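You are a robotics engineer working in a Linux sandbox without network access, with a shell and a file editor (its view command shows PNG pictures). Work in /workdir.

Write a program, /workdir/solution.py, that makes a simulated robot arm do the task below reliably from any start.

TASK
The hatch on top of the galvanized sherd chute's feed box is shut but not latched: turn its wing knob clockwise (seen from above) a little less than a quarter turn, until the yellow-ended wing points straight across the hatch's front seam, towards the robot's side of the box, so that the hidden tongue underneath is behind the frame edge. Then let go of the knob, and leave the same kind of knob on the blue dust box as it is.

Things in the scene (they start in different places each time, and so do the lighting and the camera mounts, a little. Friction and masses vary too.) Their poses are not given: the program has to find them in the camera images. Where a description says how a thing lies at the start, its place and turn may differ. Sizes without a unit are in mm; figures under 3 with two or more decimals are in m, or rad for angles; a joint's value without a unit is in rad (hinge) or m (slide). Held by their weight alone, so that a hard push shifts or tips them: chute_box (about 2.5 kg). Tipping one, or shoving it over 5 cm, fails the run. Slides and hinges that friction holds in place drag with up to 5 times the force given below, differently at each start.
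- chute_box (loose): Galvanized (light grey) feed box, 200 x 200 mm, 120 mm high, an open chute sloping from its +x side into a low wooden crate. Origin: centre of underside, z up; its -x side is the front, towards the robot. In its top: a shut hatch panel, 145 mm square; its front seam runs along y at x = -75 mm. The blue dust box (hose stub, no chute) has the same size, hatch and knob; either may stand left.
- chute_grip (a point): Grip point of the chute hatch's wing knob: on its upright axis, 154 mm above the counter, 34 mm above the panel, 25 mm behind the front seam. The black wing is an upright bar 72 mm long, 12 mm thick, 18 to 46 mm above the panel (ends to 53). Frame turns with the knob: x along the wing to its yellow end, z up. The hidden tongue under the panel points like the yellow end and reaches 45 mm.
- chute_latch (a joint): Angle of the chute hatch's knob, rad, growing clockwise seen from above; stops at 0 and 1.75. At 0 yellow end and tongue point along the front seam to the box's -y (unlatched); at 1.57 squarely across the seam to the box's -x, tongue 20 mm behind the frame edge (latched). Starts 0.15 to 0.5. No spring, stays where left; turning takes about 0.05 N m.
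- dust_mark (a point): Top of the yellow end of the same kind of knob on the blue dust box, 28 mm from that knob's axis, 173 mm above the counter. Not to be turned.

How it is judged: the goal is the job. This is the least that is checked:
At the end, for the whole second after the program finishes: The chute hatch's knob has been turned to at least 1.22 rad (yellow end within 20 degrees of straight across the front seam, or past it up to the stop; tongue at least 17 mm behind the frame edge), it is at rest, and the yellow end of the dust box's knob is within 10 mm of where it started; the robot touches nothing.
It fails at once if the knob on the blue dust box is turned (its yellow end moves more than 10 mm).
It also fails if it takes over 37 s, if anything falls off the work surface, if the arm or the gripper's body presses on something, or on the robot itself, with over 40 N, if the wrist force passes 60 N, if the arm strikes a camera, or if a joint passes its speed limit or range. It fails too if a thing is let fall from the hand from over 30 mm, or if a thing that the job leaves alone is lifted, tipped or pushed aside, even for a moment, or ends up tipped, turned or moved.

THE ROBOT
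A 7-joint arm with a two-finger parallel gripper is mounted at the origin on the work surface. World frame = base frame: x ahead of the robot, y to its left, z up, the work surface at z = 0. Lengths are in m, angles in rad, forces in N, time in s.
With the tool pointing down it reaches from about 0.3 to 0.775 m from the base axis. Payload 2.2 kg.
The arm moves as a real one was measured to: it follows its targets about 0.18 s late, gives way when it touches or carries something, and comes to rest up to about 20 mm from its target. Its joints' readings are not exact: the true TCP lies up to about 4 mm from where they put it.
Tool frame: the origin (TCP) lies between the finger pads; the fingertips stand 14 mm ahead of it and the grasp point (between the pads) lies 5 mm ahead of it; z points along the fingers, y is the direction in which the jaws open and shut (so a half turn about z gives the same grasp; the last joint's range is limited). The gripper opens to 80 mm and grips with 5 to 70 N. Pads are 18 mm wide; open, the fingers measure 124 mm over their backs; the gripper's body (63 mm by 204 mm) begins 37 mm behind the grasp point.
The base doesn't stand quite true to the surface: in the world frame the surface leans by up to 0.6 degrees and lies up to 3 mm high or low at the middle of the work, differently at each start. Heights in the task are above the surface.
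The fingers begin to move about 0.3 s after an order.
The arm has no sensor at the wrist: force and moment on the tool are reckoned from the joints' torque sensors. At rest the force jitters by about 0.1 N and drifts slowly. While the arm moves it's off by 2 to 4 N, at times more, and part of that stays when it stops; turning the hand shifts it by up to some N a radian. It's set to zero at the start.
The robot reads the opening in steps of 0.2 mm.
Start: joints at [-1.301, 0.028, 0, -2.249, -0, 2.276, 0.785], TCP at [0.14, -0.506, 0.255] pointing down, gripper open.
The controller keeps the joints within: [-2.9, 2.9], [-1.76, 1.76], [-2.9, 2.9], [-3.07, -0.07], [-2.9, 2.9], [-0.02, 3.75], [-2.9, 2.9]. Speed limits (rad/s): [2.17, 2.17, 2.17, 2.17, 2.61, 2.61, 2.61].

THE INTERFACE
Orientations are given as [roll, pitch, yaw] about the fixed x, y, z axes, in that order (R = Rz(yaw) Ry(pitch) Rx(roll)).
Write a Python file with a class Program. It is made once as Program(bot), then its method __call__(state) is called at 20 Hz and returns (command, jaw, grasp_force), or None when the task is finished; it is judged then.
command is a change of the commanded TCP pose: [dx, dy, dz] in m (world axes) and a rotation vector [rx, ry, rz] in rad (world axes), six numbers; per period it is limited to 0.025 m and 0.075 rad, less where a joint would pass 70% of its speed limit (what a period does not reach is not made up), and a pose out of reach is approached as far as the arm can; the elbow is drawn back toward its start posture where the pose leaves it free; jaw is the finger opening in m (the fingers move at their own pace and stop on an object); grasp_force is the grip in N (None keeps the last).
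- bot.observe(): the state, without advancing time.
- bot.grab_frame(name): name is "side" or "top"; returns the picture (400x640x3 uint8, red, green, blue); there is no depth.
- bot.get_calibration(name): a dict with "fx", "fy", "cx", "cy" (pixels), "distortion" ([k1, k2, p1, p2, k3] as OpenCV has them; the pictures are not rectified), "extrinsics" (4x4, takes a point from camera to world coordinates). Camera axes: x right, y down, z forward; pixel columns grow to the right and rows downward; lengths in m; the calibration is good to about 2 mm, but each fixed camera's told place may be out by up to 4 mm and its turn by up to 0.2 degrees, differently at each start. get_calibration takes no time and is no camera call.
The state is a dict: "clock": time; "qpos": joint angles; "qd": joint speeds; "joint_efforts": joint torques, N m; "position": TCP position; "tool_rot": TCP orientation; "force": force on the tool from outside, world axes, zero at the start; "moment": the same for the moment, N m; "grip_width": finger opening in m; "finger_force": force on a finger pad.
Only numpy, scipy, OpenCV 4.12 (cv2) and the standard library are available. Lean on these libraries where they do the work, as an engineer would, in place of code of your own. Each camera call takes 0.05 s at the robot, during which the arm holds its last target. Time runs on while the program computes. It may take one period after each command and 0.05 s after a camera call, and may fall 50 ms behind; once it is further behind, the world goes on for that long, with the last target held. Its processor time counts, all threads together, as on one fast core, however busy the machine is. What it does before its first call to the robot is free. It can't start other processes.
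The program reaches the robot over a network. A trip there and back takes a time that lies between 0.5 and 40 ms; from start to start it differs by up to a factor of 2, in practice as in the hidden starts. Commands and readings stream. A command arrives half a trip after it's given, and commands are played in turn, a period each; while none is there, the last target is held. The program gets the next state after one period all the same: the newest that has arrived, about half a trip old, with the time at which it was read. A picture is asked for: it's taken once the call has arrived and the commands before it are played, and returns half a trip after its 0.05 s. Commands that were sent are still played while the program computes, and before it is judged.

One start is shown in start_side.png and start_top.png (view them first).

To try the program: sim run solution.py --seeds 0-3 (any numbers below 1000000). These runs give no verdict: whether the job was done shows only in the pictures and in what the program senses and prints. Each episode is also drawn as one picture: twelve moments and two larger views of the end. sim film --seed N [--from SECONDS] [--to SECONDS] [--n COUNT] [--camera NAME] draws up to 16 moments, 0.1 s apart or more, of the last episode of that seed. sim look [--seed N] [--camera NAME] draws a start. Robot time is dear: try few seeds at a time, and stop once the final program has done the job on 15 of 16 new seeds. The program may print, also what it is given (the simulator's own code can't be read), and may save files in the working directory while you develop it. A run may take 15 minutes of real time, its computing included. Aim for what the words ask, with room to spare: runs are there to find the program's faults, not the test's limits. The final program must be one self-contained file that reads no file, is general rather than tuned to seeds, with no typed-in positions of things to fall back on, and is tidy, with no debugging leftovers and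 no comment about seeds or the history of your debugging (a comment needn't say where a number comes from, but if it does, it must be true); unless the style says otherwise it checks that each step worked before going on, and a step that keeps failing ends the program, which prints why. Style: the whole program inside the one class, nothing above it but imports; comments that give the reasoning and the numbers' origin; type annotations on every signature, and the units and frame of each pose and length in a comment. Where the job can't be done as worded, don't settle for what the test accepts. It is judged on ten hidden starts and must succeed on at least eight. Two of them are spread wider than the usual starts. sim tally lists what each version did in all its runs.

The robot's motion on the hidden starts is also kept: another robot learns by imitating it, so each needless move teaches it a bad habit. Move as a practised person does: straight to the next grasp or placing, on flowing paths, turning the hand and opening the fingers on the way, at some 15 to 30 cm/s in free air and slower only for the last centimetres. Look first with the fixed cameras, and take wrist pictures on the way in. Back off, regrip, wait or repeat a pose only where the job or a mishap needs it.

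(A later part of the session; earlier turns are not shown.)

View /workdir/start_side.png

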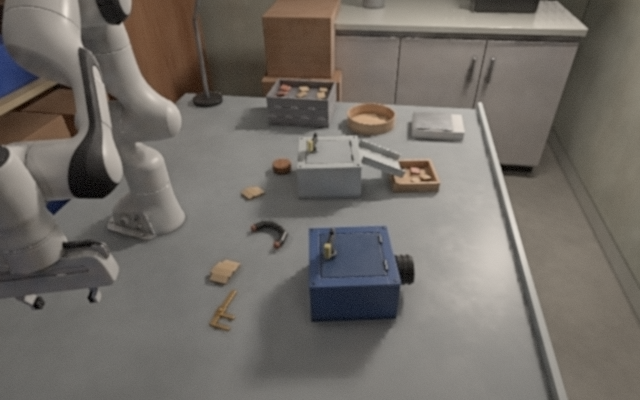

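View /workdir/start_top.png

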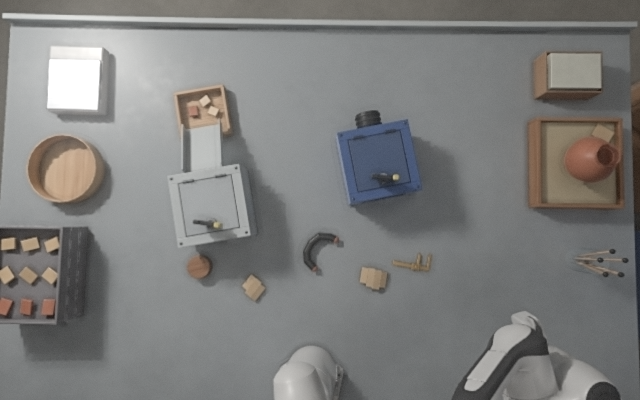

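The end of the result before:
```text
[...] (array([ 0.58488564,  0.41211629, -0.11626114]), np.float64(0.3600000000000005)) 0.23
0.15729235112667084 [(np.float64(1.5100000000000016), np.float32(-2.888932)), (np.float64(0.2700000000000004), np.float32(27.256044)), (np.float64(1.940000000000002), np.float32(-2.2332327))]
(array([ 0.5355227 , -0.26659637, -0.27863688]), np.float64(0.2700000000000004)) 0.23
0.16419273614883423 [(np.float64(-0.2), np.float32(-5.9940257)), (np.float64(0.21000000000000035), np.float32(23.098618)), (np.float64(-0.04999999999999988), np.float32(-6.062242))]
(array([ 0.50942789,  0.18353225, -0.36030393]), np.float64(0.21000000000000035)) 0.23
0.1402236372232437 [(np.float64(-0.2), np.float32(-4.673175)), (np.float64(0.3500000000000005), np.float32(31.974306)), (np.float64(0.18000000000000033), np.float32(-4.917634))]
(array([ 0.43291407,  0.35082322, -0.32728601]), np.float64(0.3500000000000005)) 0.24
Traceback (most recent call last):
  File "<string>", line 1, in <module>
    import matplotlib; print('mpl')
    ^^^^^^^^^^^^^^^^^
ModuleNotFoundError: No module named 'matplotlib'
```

```bash
cd /workdir; sim run dev.py --seeds 0-0
cat > show.py <<'E'
import pickle,glob,sys,numpy as np
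np.set_printoptions(precision=1,suppress=True,linewidth=220,floatmode='fixed',sign=' ')
f=sorted(glob.glob('logs/*.pkl'))[int(sys.argv[1])]
L=pickle.load(open(f,'rb'))['log']
fm=lambda v,s='%6.1f':' '.join(s%x for x in v)
t0=float(sys.argv[3]) if len(sys.argv)>3 else 0
print('t | pos yaw | err mm, mrad | trim | F | Mz | w ff')
for l in L[::int(sys.argv[2])]:
    if l['clock']>=t0: print('%5.2f'%l['clock'],fm(l['position']*1e3),'%6.3f'%l['tool_rot'][2],'|',fm(l['err']*1e3,'%5.1f'),'|',fm(l['trim']*1e3,'%5.1f'),'|',fm(l['force'],'%5.1f'),'|','%5.2f'%l['moment'][2],'%4.1f %4.1f'%(l['grip_width']*1e3,l['finger_force']))
E
python3 show.py -1 2
```

```text
seed 0: ran (12.82 s, 0.23 s of it while the program computed)
  peaks (forces smoothed over 0.04 s; joint_speed as a share of its limit): {'wrist_N': 5.44, 'joint_speed': 0.36}
  printed:
    0.15025489032268524 [(np.float64(-0.2), np.float32(-6.6617002)), (np.float64(0.3800000000000005), np.float32(31.669285)), (np.float64(0.010000000000000175), np.float32(-6.5990715))]
    [0.56263227 0.27001363 0.17778674] 0.3800000000000005
    /workdir/logs/1799214015581774996.pkl
seed 0 drawn, picture: /workdir/pics/film_13_0.png
1 run
t | pos yaw | err mm, mrad | trim | F | Mz | w ff
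 0.00  139.5 -504.6  253.1 -1.301 |   0.0   0.0   0.0  -3.5  -1.0   0.0 |   0.0   0.0   0.0  -0.3  -0.1   0.0 |   0.0   0.0   0.0 | -0.00 80.6  0.0
 0.39  139.5 -504.6  253.1 -1.301 |   0.0   0.0   0.0  -3.5  -1.0  -0.0 |   0.0   0.0  -0.0  -1.0  -0.3   0.0 |  -0.0  -0.1  -0.0 |  0.00 80.6  0.0
 0.49  139.5 -504.6  253.1 -1.301 |   0.0   0.1   0.0  -3.5  -1.0   0.3 |   0.0   0.0   0.0  -1.7  -0.5   0.0 |  -0.0  -0.1  -0.0 | -0.01 80.6  0.0
 0.59  139.5 -504.4  253.0 -1.301 |   1.2   1.6   0.2  -3.8  -1.1   6.5 |   0.0   0.0   0.0  -2.5  -0.7   0.2 |  -0.1  -0.2  -0.1 | -0.01 80.6  0.0
 0.69  140.4 -503.3  252.0 -1.299 |   4.4   6.5   1.2  -5.7  -1.7  26.3 |   0.3   0.4   0.2  -3.5  -1.0   2.1 |  -1.1  -0.8   0.5 | -0.04 75.1  0.0
 0.79  145.1 -499.4  249.5 -1.279 |   7.7  14.5   3.7  -8.7  -2.6  51.1 |   0.9   1.7   0.8  -5.1  -1.4   6.7 |  -1.9  -0.4   0.3 |  0.00 65.6  0.0
 0.89  154.7 -489.9  246.8 -1.234 |  10.0  22.8   6.4 -11.9  -4.0  71.6 |   1.6   4.1   1.9  -7.3  -2.1  13.5 |  -2.2  -1.4  -0.5 | -0.03 55.6  0.0
 0.99  169.2 -473.5  245.5 -1.166 |  10.0  28.6   7.7 -13.9  -6.1  84.3 |   2.2   7.4   3.4 -10.1  -3.2  21.7 |  -1.0  -0.9  -1.3 | -0.00 50.6  0.0
 1.09  186.9 -450.9  246.3 -1.080 |   7.7  29.9   6.9 -13.3  -9.3  85.8 |   2.4  10.9   4.9 -12.8  -4.8  30.2 |  -3.0  -1.8  -0.9 | -0.01 50.2  0.0
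 1.19  205.3 -424.0  248.7 -0.985 |   4.4  27.1   4.4  -9.9 -12.9  79.0 |   1.9  14.1   5.9 -15.0  -7.2  37.7 |  -3.0  -0.0  -0.9 |  0.08 49.9  0.0
 1.29  222.7 -394.8  251.7 -0.889 |   1.9  22.1   1.5  -6.3 -13.1  70.3 |   0.9  16.4   6.3 -16.5  -9.8  43.4 |  -4.7  -2.0   1.0 |  0.03 49.9  0.0
 1.39  238.1 -365.4  254.2 -0.793 |   1.1  16.9  -1.1  -2.8 -11.4  62.3 |  -0.3  17.6   6.2 -17.3 -12.2  47.5 |  -4.8   0.3  -2.4 |  0.14 49.9  0.0
 1.49  251.6 -336.8  255.7 -0.699 |   2.0  12.7  -2.6   0.4  -9.2  55.9 |  -1.4  17.9   5.8 -17.4 -14.1  50.2 |  -5.1  -1.1  -1.1 |  0.12 49.9  0.0
 1.59  263.9 -309.4  256.2 -0.607 |   3.8   9.8  -3.1   3.1  -7.0  51.4 |  -2.2  17.5   5.2 -17.0 -15.6  51.9 |  -6.6  -0.5  -0.6 |  0.20 49.9  0.0
 1.69  275.9 -283.2  256.0 -0.516 |   5.8   8.1  -2.9   5.0  -5.1  48.5 |  -2.5  16.8   4.6 -16.1 -16.7  52.9 |  -7.6  -1.2  -1.6 |  0.23 49.9  0.0
 1.79  287.9 -257.9  255.4 -0.427 |   7.4   7.5  -2.3   6.5  -3.4  46.7 |  -2.4  15.8   4.1 -14.9 -17.5  53.6 |  -7.0  -1.7  -1.9 |  0.20 49.9  0.0
 1.89  300.2 -233.2  254.8 -0.338 |   8.4   7.6  -1.6   7.6  -1.9  45.7 |  -2.1  14.8   3.7 -13.4 -18.0  54.0 |  -7.3  -2.0  -1.7 |  0.26 49.9  0.0
 1.99  312.8 -208.8  254.2 -0.250 |   9.0   8.0  -1.1   8.4  -0.6  45.1 |  -1.7  13.9   3.5 -11.8 -18.2  54.3 |  -7.5  -2.2  -2.1 |  0.27 49.9  0.0
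 2.09  325.4 -184.4  253.9 -0.162 |   9.1   8.6  -0.7   9.0   0.4  44.8 |  -1.1  13.1   3.3 -10.0 -18.2  54.5 |  -9.9  -3.2  -2.7 |  0.40 49.9  0.0
 2.19  337.9 -160.0  253.6 -0.074 |   9.3   9.3  -0.5   9.4   1.3  44.7 |  -0.6  12.4   3.2  -8.1 -18.1  54.6 |  -8.8  -4.2  -1.4 |  0.37 49.9  0.0
 2.29  349.1 -135.3  253.2  0.014 |  10.5   9.7  -0.1  11.0   2.8  44.9 |   0.2  11.9   3.2  -6.0 -17.6  54.8 | -11.5  -3.9  -0.8 |  0.52 49.9  0.0
 2.39  358.7 -110.4  253.0  0.101 |  13.0  10.1   0.1  14.5   6.1  45.1 |   1.5  11.3   3.2  -3.3 -16.7  55.1 | -10.9  -5.8  -2.8 |  0.48 49.9  0.0
 2.49  367.4  -85.7  253.9  0.189 |  16.0  10.6  -0.7  19.4  10.8  45.3 |   3.3  10.9   3.1   0.4 -14.8  55.4 | -10.4  -7.3  -3.2 |  0.45 49.9  0.0
 2.59  377.2  -61.2  255.6  0.277 |  17.8  11.6  -2.5  23.0  15.9  45.3 |   5.7  10.6   2.7   4.9 -12.0  55.7 |  -9.8  -6.7  -1.3 |  0.44 49.9  0.0
 2.69  388.3  -36.6  257.2  0.364 |  18.0  12.5  -4.1  22.2  20.0  45.8 |   8.2  10.5   2.0   9.5  -8.3  56.0 | -11.3  -8.4  -1.5 |  0.55 49.9  0.0
 2.79  400.6  -11.7  258.0  0.450 |  16.8  13.2  -4.9  16.4  21.7  46.9 |  10.5  10.6   1.0  13.2  -4.1  56.6 | -11.2  -8.2  -0.9 |  0.58 49.9  0.0
 2.89  413.4   13.7  257.9  0.536 |  14.8  13.5  -4.7   6.3  20.5  48.8 |  12.5  10.7   0.1  15.1   0.1  57.4 | -10.5  -9.4  -0.9 |  0.59 49.9  0.0
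 2.99  426.1   39.5  257.0  0.622 |  12.6  13.5  -3.9  -5.3  16.7  50.7 |  14.1  10.8  -0.8  14.7   3.6  58.8 | -10.4  -8.8  -1.4 |  0.65 49.9  0.0
 3.09  438.8   64.9  255.9  0.710 |  10.2  14.0  -2.7 -10.5  12.5  50.8 |  15.2  11.0  -1.4  12.8   6.4  60.1 |  -9.1 -10.0  -1.8 |  0.66 49.9  0.0
 3.19  451.2   90.3  254.6  0.798 |   7.9  14.6  -1.4 -11.9  10.0  49.8 |  15.9  11.3  -1.7  10.5   8.5  61.4 |  -9.7 -12.3  -1.0 |  0.75 49.9  0.0
 3.29  463.2  116.2  253.3  0.887 |   5.7  14.9  -0.1 -12.1   9.9  48.3 |  16.2  11.6  -1.8   8.1  10.5  62.4 | -10.3 -11.9  -0.2 |  0.79 49.9  0.0
 3.39  474.6  142.5  252.1  0.977 |   3.7  14.4   1.0 -12.8  12.5  46.0 |  16.0  12.0  -1.6   5.7  12.9  63.0 | -10.5 -12.9  -0.7 |  0.84 49.9  0.0
 3.49  484.8  168.7  251.1  1.064 |   2.2  12.9   2.0 -13.6  13.5  41.4 |  15.7  12.2  -1.3   3.1  15.7  63.3 | -11.5 -11.5  -0.3 |  0.86 49.9  0.0
 3.59  493.3  193.5  250.5  1.145 |   1.4  10.4   2.7 -13.6  10.2  33.9 |  15.2  12.2  -0.8   0.4  18.0  63.1 |  -9.2 -12.0  -1.8 |  0.81 49.9  0.0
 3.69  500.6  215.8  250.3  1.218 |   0.4   7.0   2.9 -13.2   5.5  24.2 |  14.7  11.8  -0.2  -2.3  19.4  62.2 |  -9.0 -13.4  -2.1 |  0.86 49.9  0.0
 3.79  506.7  234.9  250.2  1.279 |  -0.7   3.0   2.5 -12.9   0.7  12.7 |  14.2  11.2   0.4  -4.9  19.8  60.3 |  -8.1 -14.6  -1.5 |  0.91 49.9  0.0
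 3.89  511.4  250.2  249.4  1.327 |  -1.9  -1.3   0.1 -13.1  -3.1   0.7 |  13.5  10.0   0.8  -7.5  19.4  57.4 |  -7.7 -14.7  -0.5 |  0.92 49.9  0.0
 3.99  515.0  260.8  246.6  1.361 |  -3.3  -5.0  -4.0 -12.9  -5.2 -10.0 |  12.7   8.5   1.0 -10.1  18.4  53.6 |  -8.7 -13.6   0.8 |  0.91 49.9  0.0
 4.09  516.7  266.2  240.2  1.382 |  -3.8  -6.6  -8.4  -8.9 -10.8 -18.3 |  11.8   6.8   0.6 -12.1  16.6  49.1 |  -7.8 -12.1   0.7 |  0.82 49.9  0.0
 4.19  516.8  267.3  230.3  1.391 |  -3.4  -6.3 -11.6  -1.5 -20.2 -23.2 |  11.1   5.4  -0.3 -12.8  13.0  44.2 |  -7.9 -12.4   0.4 |  0.78 49.9  0.0
 4.29  518.3  267.1  218.4  1.395 |  -4.9  -6.0 -13.1   1.6 -23.7 -26.5 |  10.2   4.2  -1.5 -12.6   8.4  39.0 |  -6.4 -13.2   0.3 |  0.81 49.9  0.0
 4.39  520.7  266.6  205.3  1.396 |  -7.3  -5.4 -12.4   0.9 -23.4 -27.8 |   8.8   3.1  -2.8 -12.3   3.7  33.5 |  -7.8 -13.7  -1.2 |  0.88 49.9  0.0
 4.49  522.1  265.4  191.2  1.397 |  -8.7  -4.3  -9.2  -0.8 -21.6 -28.2 |   7.1   2.2  -3.8 -12.4  -0.8  27.9 |  -6.4 -13.9   0.4 |  0.84 49.9  0.0
 4.59  521.9  264.2  177.8  1.397 |  -8.5  -3.0  -4.7  -2.3 -19.5 -28.7 |   5.4   1.5  -4.1 -12.8  -4.8  22.1 |  -7.0 -14.1   0.2 |  0.86 49.9  0.0
 4.69  520.7  263.1  166.9  1.398 |  -7.3  -2.0  -0.3  -3.2 -17.3 -29.3 |   3.9   1.1  -3.7 -13.4  -8.3  16.3 |  -7.6 -13.7   0.0 |  0.84 49.9  0.0
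 4.79  519.1  262.4  159.4  1.398 |  -5.7  -1.3   2.9  -3.3 -14.8 -29.8 |   2.7   0.8  -2.8 -14.0 -11.4  10.4 |  -7.8 -13.9  -0.5 |  0.85 49.9  0.0
 4.89  517.7  261.9  155.4  1.397 |  -4.3  -0.7   4.6  -2.0 -11.3 -28.7 |   1.8   0.6  -1.7 -14.5 -13.9   4.5 |  -7.5 -13.9  -0.3 |  0.82 49.9  0.0
 4.99  516.9  261.9  153.6  1.394 |  -3.5  -0.8   5.5  -0.2  -7.8 -25.3 |   1.0   0.5  -0.6 -14.7 -15.6  -0.7 |  -7.6 -13.9  -0.5 |  0.81 49.9  0.0
 5.09  516.8  262.3  152.8  1.390 |  -3.3  -1.1   6.2   1.8  -4.8 -21.3 |   0.4   0.3   0.6 -14.4 -16.7  -5.2 |  -7.6 -14.1  -0.3 |  0.82 49.9  0.0
 5.19  516.9  262.6  152.5  1.386 |  -3.5  -1.4   6.5   4.0  -2.3 -17.6 |  -0.3  -0.0   1.9 -13.7 -17.3  -8.9 |  -8.1 -14.6   0.1 |  0.84 49.9  0.0
 5.29  517.1  262.5  152.5  1.383 |  -3.7  -1.4   6.5   6.3  -0.1 -14.6 |  -1.0  -0.3   3.2 -12.6 -17.4 -11.9 |  -8.1 -14.4  -0.0 |  0.83 49.9  0.0
 5.39  517.3  262.2  153.0  1.381 |  -3.9  -1.0   6.0   8.8   2.1 -12.3 |  -1.8  -0.5   4.5 -10.9 -17.1 -14.5 |  -8.0 -14.0  -0.6 |  0.81 49.9  0.0
 5.49  517.3  261.6  154.1  1.379 |  -3.9  -0.5   4.9  11.1   4.8 -10.8 |  -2.6  -0.6   5.5  -8.8 -16.3 -16.7 |  -7.9 -14.3  -1.2 |  0.80 49.9  0.0
 5.59  516.9  261.1  155.5  1.377 |  -3.5   0.0   3.5  12.2   6.9  -8.9 |  -3.3  -0.6   6.3  -6.4 -15.0 -18.6 |  -8.1 -14.2  -1.8 |  0.80 49.9  0.0
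 5.69  516.3  260.9  156.9  1.374 |  -2.8   0.2   2.1  11.2   7.5  -5.1 |  -3.3  -0.6   6.3  -6.4 -15.0 -18.6 |  -7.8 -14.5  -2.3 |  0.80 49.9  0.0
 5.79  515.5  260.9  157.9  1.370 |  -2.1   0.3   1.1  10.0   7.6  -1.2 |  -3.3  -0.6   6.3  -6.4 -15.0 -18.6 |  -7.2 -14.2  -2.3 |  0.78 49.9  0.0
 5.89  515.0  260.8  158.5  1.367 |  -1.6   0.4   0.5   9.9   7.8   1.3 |  -3.3  -0.6   6.3  -6.4 -15.0 -18.6 |  -7.0 -14.1  -2.4 |  0.76 49.9  0.0
 5.99  514.7  260.7  158.7  1.365 |  -1.3   0.4   0.3  10.3   7.8   3.1 |  -3.3  -0.6   6.3  -6.4 -15.0 -18.6 |  -6.9 -14.0  -2.4 |  0.77 48.4  0.0
 6.09  514.6  260.7  158.5  1.364 |  -1.2   0.5   0.5  10.8   7.6   4.7 |  -3.3  -0.6   6.3  -6.4 -15.0 -18.6 |  -6.9 -13.8  -2.6 |  0.75 40.0  0.0
 6.19  514.5  260.7  158.4  1.362 |  -1.1   0.5   0.6  11.3   7.4   6.3 |  -3.3  -0.6   6.3  -6.4 -15.0 -18.6 |  -6.8 -13.9  -2.4 |  0.75 30.2  0.0
 6.29  514.5  260.7  158.2  1.361 |  -1.0   0.5   0.8  11.8   7.3   7.8 |  -3.3  -0.6   6.3  -6.4 -15.0 -18.6 |  -6.7 -13.9  -2.4 |  0.74 20.2  0.0
 6.39  512.3  261.3  158.2  1.360 |   1.1  -0.1   0.8  11.4   5.5   8.7 |  -3.3  -0.6   6.3  -6.4 -15.0 -18.6 |  -4.0 -13.4  -7.7 |  0.65 11.8 39.6
 6.49  512.3  261.3  158.1  1.359 |   1.1  -0.1   0.9  11.6   6.4   9.8 |  -3.3  -0.6   6.3  -6.4 -15.0 -18.6 |  -6.8 -13.7  -1.6 |  0.71 11.8 39.6
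 6.59  512.3  261.3  158.1  1.358 |   1.1  -0.1   0.9  12.1   6.6  11.0 |  -3.3  -0.6   6.3  -6.4 -15.0 -18.6 |  -6.7 -13.6  -1.4 |  0.77 11.8 39.6
 6.69  512.3  261.3  158.1  1.357 |   1.1  -0.1   0.9  12.6   6.8  11.9 |  -3.3  -0.6   6.3  -6.4 -15.0 -18.6 |  -6.5 -13.5  -1.4 |  0.79 11.8 39.6
 6.79  512.3  261.3  158.1  1.356 |   1.1  -0.1   0.9  13.2   7.0  12.7 |  -3.3  -0.6   6.3  -6.4 -15.0 -18.6 |  -6.6 -13.5  -1.5 |  0.84 11.8 39.6
 6.89  512.3  261.3  158.1  1.355 |   1.1  -0.1   0.9  13.7   7.3  13.5 |  -3.3  -0.6   6.3  -5.7 -14.6 -17.2 |  -6.6 -13.4  -1.4 |  0.86 11.8 39.6
 6.99  512.3  261.3  158.1  1.354 |   1.1  -0.1   0.9  14.2   7.5  14.3 |  -3.3  -0.6   6.4  -4.3 -13.9 -14.4 |  -6.6 -13.5  -1.5 |  0.88 11.8 39.6
 7.09  512.3  261.3  158.1  1.353 |   1.1  -0.1   0.9  14.2   7.5  15.2 |  -3.3  -0.6   6.5  -2.9 -13.1 -11.4 |  -6.7 -13.5  -1.6 |  0.88 11.8 39.6
 7.19  512.3  261.3  158.1  1.350 |   1.1  -0.1   0.9  13.2   6.8   4.3 |  -3.3  -0.6   6.6  -1.5 -12.4  -8.3 |  -6.6 -13.1  -1.6 |  0.87 11.8 39.6
 7.29  512.4  261.2  158.1  1.341 |   1.0  -0.0   0.9   9.9   4.8 -32.0 |  -3.3  -0.6   6.7  -0.5 -11.9  -8.0 |  -6.8 -12.8  -2.0 |  0.91 11.8 39.6
 7.39  512.5  261.1  158.1  1.304 |   0.9   0.1   0.9   6.9   3.6 -71.2 |  -3.3  -0.6   6.8   0.3 -11.5 -12.9 |  -6.7 -12.8  -2.0 |  0.92 11.8 39.6
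 7.49  512.8  261.0  158.1  1.237 |   0.6   0.2   0.9   6.4   4.2 -93.5 |  -3.3  -0.6   6.8   0.9 -11.1 -21.8 |  -6.0 -12.6  -2.1 |  0.90 11.8 39.6
 7.59  513.2  260.9  158.1  1.153 |   0.3   0.3   0.9   6.6   5.4 -98.9 |  -3.3  -0.6   6.9   1.6 -10.6 -32.4 |  -5.6 -11.0  -2.4 |  0.83 11.8 39.6
 7.69  513.5  260.7  158.1  1.059 |  -0.1   0.5   0.9   6.6   6.6 -95.4 |  -3.3  -0.6   7.0   2.2  -9.9 -42.8 |  -5.6  -9.9  -2.3 |  0.79 11.8 39.6
 7.79  513.9  260.4  158.1  0.961 |  -0.5   0.8   0.9   6.5   7.7 -87.4 |  -3.3  -0.6   7.1   2.8  -9.2 -51.7 |  -5.7  -8.4  -2.8 |  0.75 11.8 39.6
 7.89  514.3  260.1  158.1  0.862 |  -0.8   1.0   0.9   6.3   8.5 -78.0 |  -3.3  -0.6   7.2   3.5  -8.3 -58.8 |  -5.7  -8.5  -2.1 |  0.76 11.8 39.6
 7.99  514.6  259.8  158.1  0.763 |  -1.2   1.4   0.9   6.1   9.2 -69.0 |  -3.3  -0.6   7.3   4.1  -7.4 -64.0 |  -6.2  -8.4  -3.0 |  0.79 11.8 39.6
 8.09  514.9  259.4  158.2  0.665 |  -1.5   1.7   0.8   5.9   9.7 -61.3 |  -3.3  -0.6   7.4   4.6  -6.4 -67.6 |  -5.2  -6.0  -4.0 |  0.73 11.8 39.6
 8.19  515.1  259.1  158.2  0.569 |  -1.7   2.1   0.8   5.9   9.7 -55.1 |  -3.3  -0.6   7.5   5.2  -5.5 -70.0 |  -6.1  -6.6  -4.3 |  0.72 11.8 39.6
 8.29  515.3  258.7  158.2  0.474 |  -1.9   2.5   0.8   5.8   9.7 -50.5 |  -3.3  -0.6   7.5   5.8  -4.5 -71.3 |  -7.8  -6.6  -4.0 |  0.78 11.8 39.6
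 8.39  515.4  258.3  158.2  0.381 |  -2.0   2.9   0.8   5.8   9.7 -47.3 |  -3.3  -0.6   7.6   6.3  -3.5 -71.9 |  -8.4  -6.0  -4.0 |  0.78 11.8 39.6
 8.49  515.5  257.9  158.2  0.292 |  -2.1   3.3   0.8   5.8   9.6 -39.6 |  -3.3  -0.6   7.7   6.9  -2.5 -72.2 |  -7.4  -5.5  -4.0 |  0.68 11.8 39.6
 8.59  515.6  257.6  158.2  0.219 |  -2.2   3.6   0.8   5.7   9.6 -19.4 |  -3.3  -0.6   7.8   7.4  -1.5 -72.0 |  -7.7  -4.7  -4.4 |  0.66 11.8 39.6
 8.69  515.7  257.3  158.2  0.172 |  -2.3   3.8   0.8   5.1   9.4   7.8 |  -3.3  -0.6   7.9   7.9  -0.6 -69.8 |  -8.7  -4.9  -3.6 |  0.66 11.8 39.6
 8.79  515.7  257.2  158.2  0.150 |  -2.3   3.9   0.8   4.3   9.1  28.2 |  -3.3  -0.6   7.9   8.4   0.3 -64.8 |  -8.8  -4.8  -3.0 |  0.64 11.8 39.6
 8.89  515.7  257.2  158.2  0.143 |  -2.3   4.0   0.8   3.8   8.9  35.1 |  -3.3  -0.6   8.0   8.8   1.2 -58.0 |  -9.0  -4.8  -2.6 |  0.65 11.8 39.6
 8.99  515.7  257.2  158.2  0.142 |  -2.3   4.0   0.8   3.7   8.8  35.5 |  -3.3  -0.6   8.1   9.2   2.1 -50.9 |  -9.0  -5.0  -2.6 |  0.65 11.8 39.6
 9.09  515.7  257.2  158.2  0.142 |  -2.3   4.0   0.8   3.8   8.8  35.5 |  -3.3  -0.6   8.2   9.5   3.0 -43.8 |  -9.1  -5.0  -2.6 |  0.65 11.8 39.6
 9.19  515.7  257.2  158.2  0.142 |  -2.3   4.0   0.8   3.8   8.8  35.5 |  -3.3  -0.6   8.3   9.9   3.9 -36.7 |  -9.0  -5.1  -2.6 |  0.66 11.8 39.6
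 9.29  515.7  257.2  158.2  0.142 |  -2.3   4.0   0.8   3.8   8.8  35.5 |  -3.3  -0.6   8.3  10.3   4.7 -29.6 |  -9.0  -5.0  -2.7 |  0.65 11.8 39.6
 9.39  515.7  257.2  158.2  0.142 |  -2.3   4.0   0.8   3.8   8.8  35.5 |  -3.3  -0.6   8.4  10.7   5.6 -22.5 |  -9.0  -5.0  -2.6 |  0.64 11.8 39.6
 9.49  515.7  257.2  158.2  0.142 |  -2.3   3.9   0.8   3.7   8.8  35.5 |  -3.3  -0.6   8.4  10.7   5.6 -22.5 |  -8.9  -5.2  -2.6 |  0.65 11.8 39.6
 9.59  515.7  257.2  158.2  0.143 |  -2.3   3.9   0.8   3.7   8.8  35.0 |  -3.3  -0.6   8.4  10.7   5.6 -22.5 |  -8.9  -5.3  -2.6 |  0.63 11.8 39.6
 9.69  515.7  257.2  158.2  0.143 |  -2.3   3.9   0.8   3.7   8.8  35.0 |  -3.3  -0.6   8.4  10.7   5.6 -22.5 |  -8.9  -5.3  -2.7 |  0.63 11.8 39.6
 9.79  515.6  257.5  158.2  0.143 |  -2.2   3.7   0.8   3.6   8.7  34.5 |  -3.3  -0.6   8.4  10.7   5.6 -22.5 | -10.1  -4.7  -0.6 |  0.50 13.4  0.0
 9.89  514.8  259.3  158.6  0.146 |  -1.4   1.9   0.4   2.3   8.9  31.5 |  -3.3  -0.6   8.4  10.7   5.6 -22.5 | -10.0  -5.6   0.1 |  0.48 21.8  0.0
 9.99  514.2  260.8  159.0  0.149 |  -0.8   0.4   0.0   1.2   9.0  28.9 |  -3.3  -0.6   8.4  10.7   5.6 -22.5 | -10.1  -6.5   0.4 |  0.46 31.6  0.0
10.09  513.9  261.4  159.1  0.150 |  -0.5  -0.2  -0.1   0.7   9.1  27.9 |  -3.3  -0.6   8.4  10.7   5.6 -22.5 | -10.1  -6.2   0.3 |  0.47 41.5  0.0
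10.19  513.9  261.5  159.2  0.150 |  -0.5  -0.3  -0.2   0.4   9.0  27.9 |  -3.3  -0.7   8.4  10.7   6.1 -21.1 |  -9.9  -6.2   0.4 |  0.47 48.8  0.0
10.29  514.0  261.3  159.1  0.149 |  -0.6  -0.1  -0.1   0.1   8.8  28.3 |  -3.4  -0.7   8.4  10.7   7.0 -18.3 |  -9.9  -6.4   0.3 |  0.47 49.9  0.0
10.39  514.0  261.2  159.1  0.149 |  -0.6  -0.0  -0.0  -0.3   8.6  28.7 |  -3.5  -0.7   8.4  10.7   7.8 -15.4 |  -9.9  -6.2   0.3 |  0.48 49.9  0.0
10.49  514.1  261.3  159.5  0.149 |  -0.7  -0.2   2.7  -1.2   8.9  28.7 |  -3.5  -0.7   8.4  10.6   8.7 -12.5 | -10.0  -6.0  -0.2 |  0.48 49.9  0.0
10.59  513.8  261.4  162.3  0.149 |  -0.4  -0.3  10.1  -1.9   8.5  28.6 |  -3.6  -0.7   8.7  10.4   9.6  -9.7 |  -9.8  -5.5  -1.1 |  0.48 49.9  0.0
10.69  512.8  261.2  170.3  0.149 |   0.7  -0.1  19.2  -1.8   5.5  28.4 |  -3.5  -0.7   9.6  10.2  10.2  -6.8 |  -9.2  -5.2  -2.2 |  0.44 49.9  0.0
10.79  512.0  261.3  185.9  0.150 |   1.4  -0.1  23.6  -2.3   2.3  27.7 |  -3.4  -0.7  10.8  10.0  10.5  -4.0 | -10.6  -5.3  -1.4 |  0.52 49.9  0.0
10.89  511.9  261.6  206.9  0.152 |   1.5  -0.4  19.7  -4.2   1.2  26.1 |  -3.3  -0.8  12.1   9.6  10.6  -1.4 | -10.3  -4.4  -0.8 |  0.52 49.9  0.0
10.99  511.6  261.6  227.8  0.154 |   1.8  -0.4   8.9  -7.3   2.7  24.1 |  -3.1  -0.8  12.8   9.0  10.9   1.1 |  -9.0  -4.4  -2.3 |  0.46 49.9  0.0
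11.09  511.0  261.3  242.6  0.156 |   2.5  -0.1  -2.7 -10.4   5.3  21.9 |  -2.9  -0.8  12.6   8.0  11.3   3.3 | -10.4  -5.3  -1.9 |  0.53 49.9  0.0
11.19  510.2  260.9  248.8  0.158 |   3.2   0.3  -8.8 -11.9   6.7  19.6 |  -2.6  -0.8  11.9   6.9  12.0   5.3 | -10.9  -5.5  -2.8 |  0.55 49.9  0.0
11.29  510.0  260.7  249.1  0.160 |   3.4   0.4  -9.1 -11.7   5.8  17.4 |  -2.2  -0.8  10.9   5.7  12.6   7.1 | -11.2  -5.6  -3.8 |  0.57 49.9  0.0
11.39  509.7  260.6  248.9  0.162 |   3.7   0.5  -8.9 -11.2   4.6  15.5 |  -2.1  -0.7  10.5   5.1  12.8   8.0 | -11.2  -5.4  -3.4 |  0.58 49.9  0.0
```

View /workdir/pics/film_13_0.png

```bash
cd /workdir; python3 -c "
import pickle,glob,cv2,numpy as np
d=pickle.load(open(sorted(glob.glob('logs/*'))[-1],'rb'))
s=d['frames'][-2][1];t=d['frames'][-1][1]
cv2.imwrite('z.png',np.hstack([cv2.resize(s[80:220,250:390,::-1],None,fx=5,fy=5,interpolation=cv2.INTER_CUBIC),cv2.resize(t[130:270,140:280,::-1],None,fx=5,fy=5,interpolation=cv2.INTER_CUBIC)]))
L=d['log']
u=np.array([l['sent'] for l in L]);y=np.array([l['position'] for l in L])
for k in range(3,8):
  for w in (0,1,2,3):
    if w>=k: continue
    m=np.array([u[np.clip(np.arange(i-k-w,i-k+w+1),0,None)].mean(0) for i in range(len(u))])
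    print(k,w,np.round(np.std((m-y)[:115],0)*1e3,1),np.round(np.std((m-y)[195:],0)*1e3,1))
"
```

View /workdir/z.png

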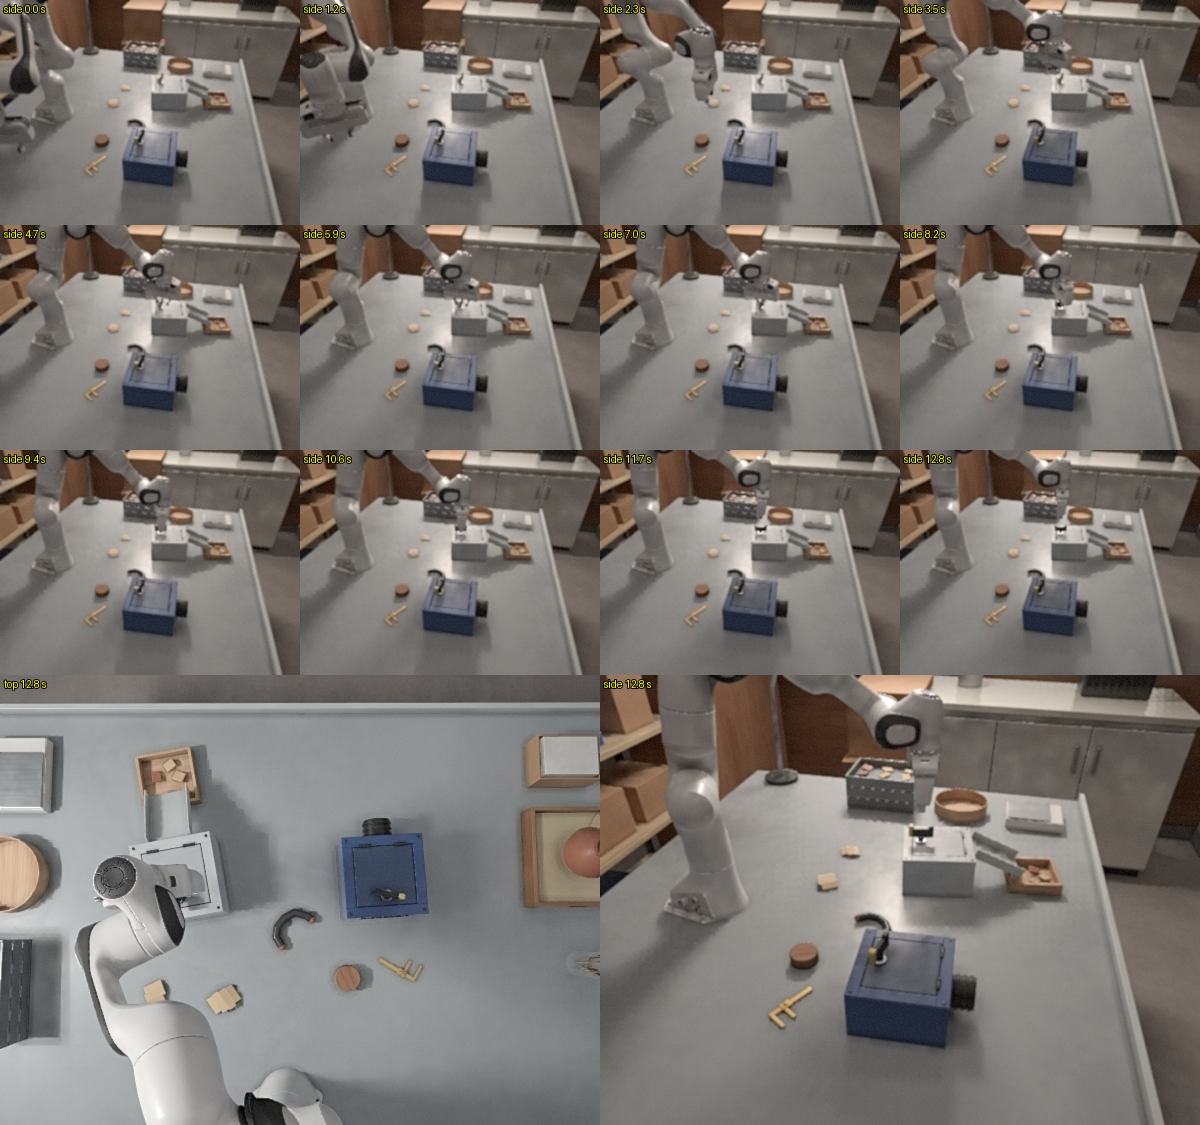

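```text
3 0 [ 9.  12.8  5.5] [1.8 0.2 9.7]
3 1 [ 9.  12.8  5.5] [1.8 0.2 9.7]
3 2 [ 8.9 12.8  5.5] [1.8 0.2 9.5]
4 0 [7.4 6.9 3.9] [1.7 0.2 6. ]
4 1 [7.4 7.  3.9] [1.7 0.2 6. ]
4 2 [7.3 7.  3.9] [1.7 0.2 6.1]
4 3 [7.3 7.1 3.9] [1.7 0.2 6.3]
5 0 [7.  2.5 2.9] [1.7 0.2 2.6]
5 1 [7.  2.6 2.9] [1.7 0.2 2.8]
5 2 [6.9 2.8 2.9] [1.7 0.2 3.2]
5 3 [6.8 3.  2.9] [1.7 0.2 3.9]
6 0 [7.9 6.2 3. ] [1.6 0.2 2.9]
6 1 [7.9 6.2 3. ] [1.6 0.2 3.1]
6 2 [7.8 6.3 3.1] [1.6 0.2 3.5]
6 3 [7.8 6.4 3.1] [1.6 0.2 4.1]
7 0 [ 9.8 12.   4.3] [1.6 0.2 6.5]
7 1 [ 9.8 12.   4.3] [1.6 0.2 6.5]
7 2 [ 9.8 12.   4.3] [1.6 0.2 6.5]
7 3 [ 9.7 12.1  4.3] [1.6 0.2 6.8]
```

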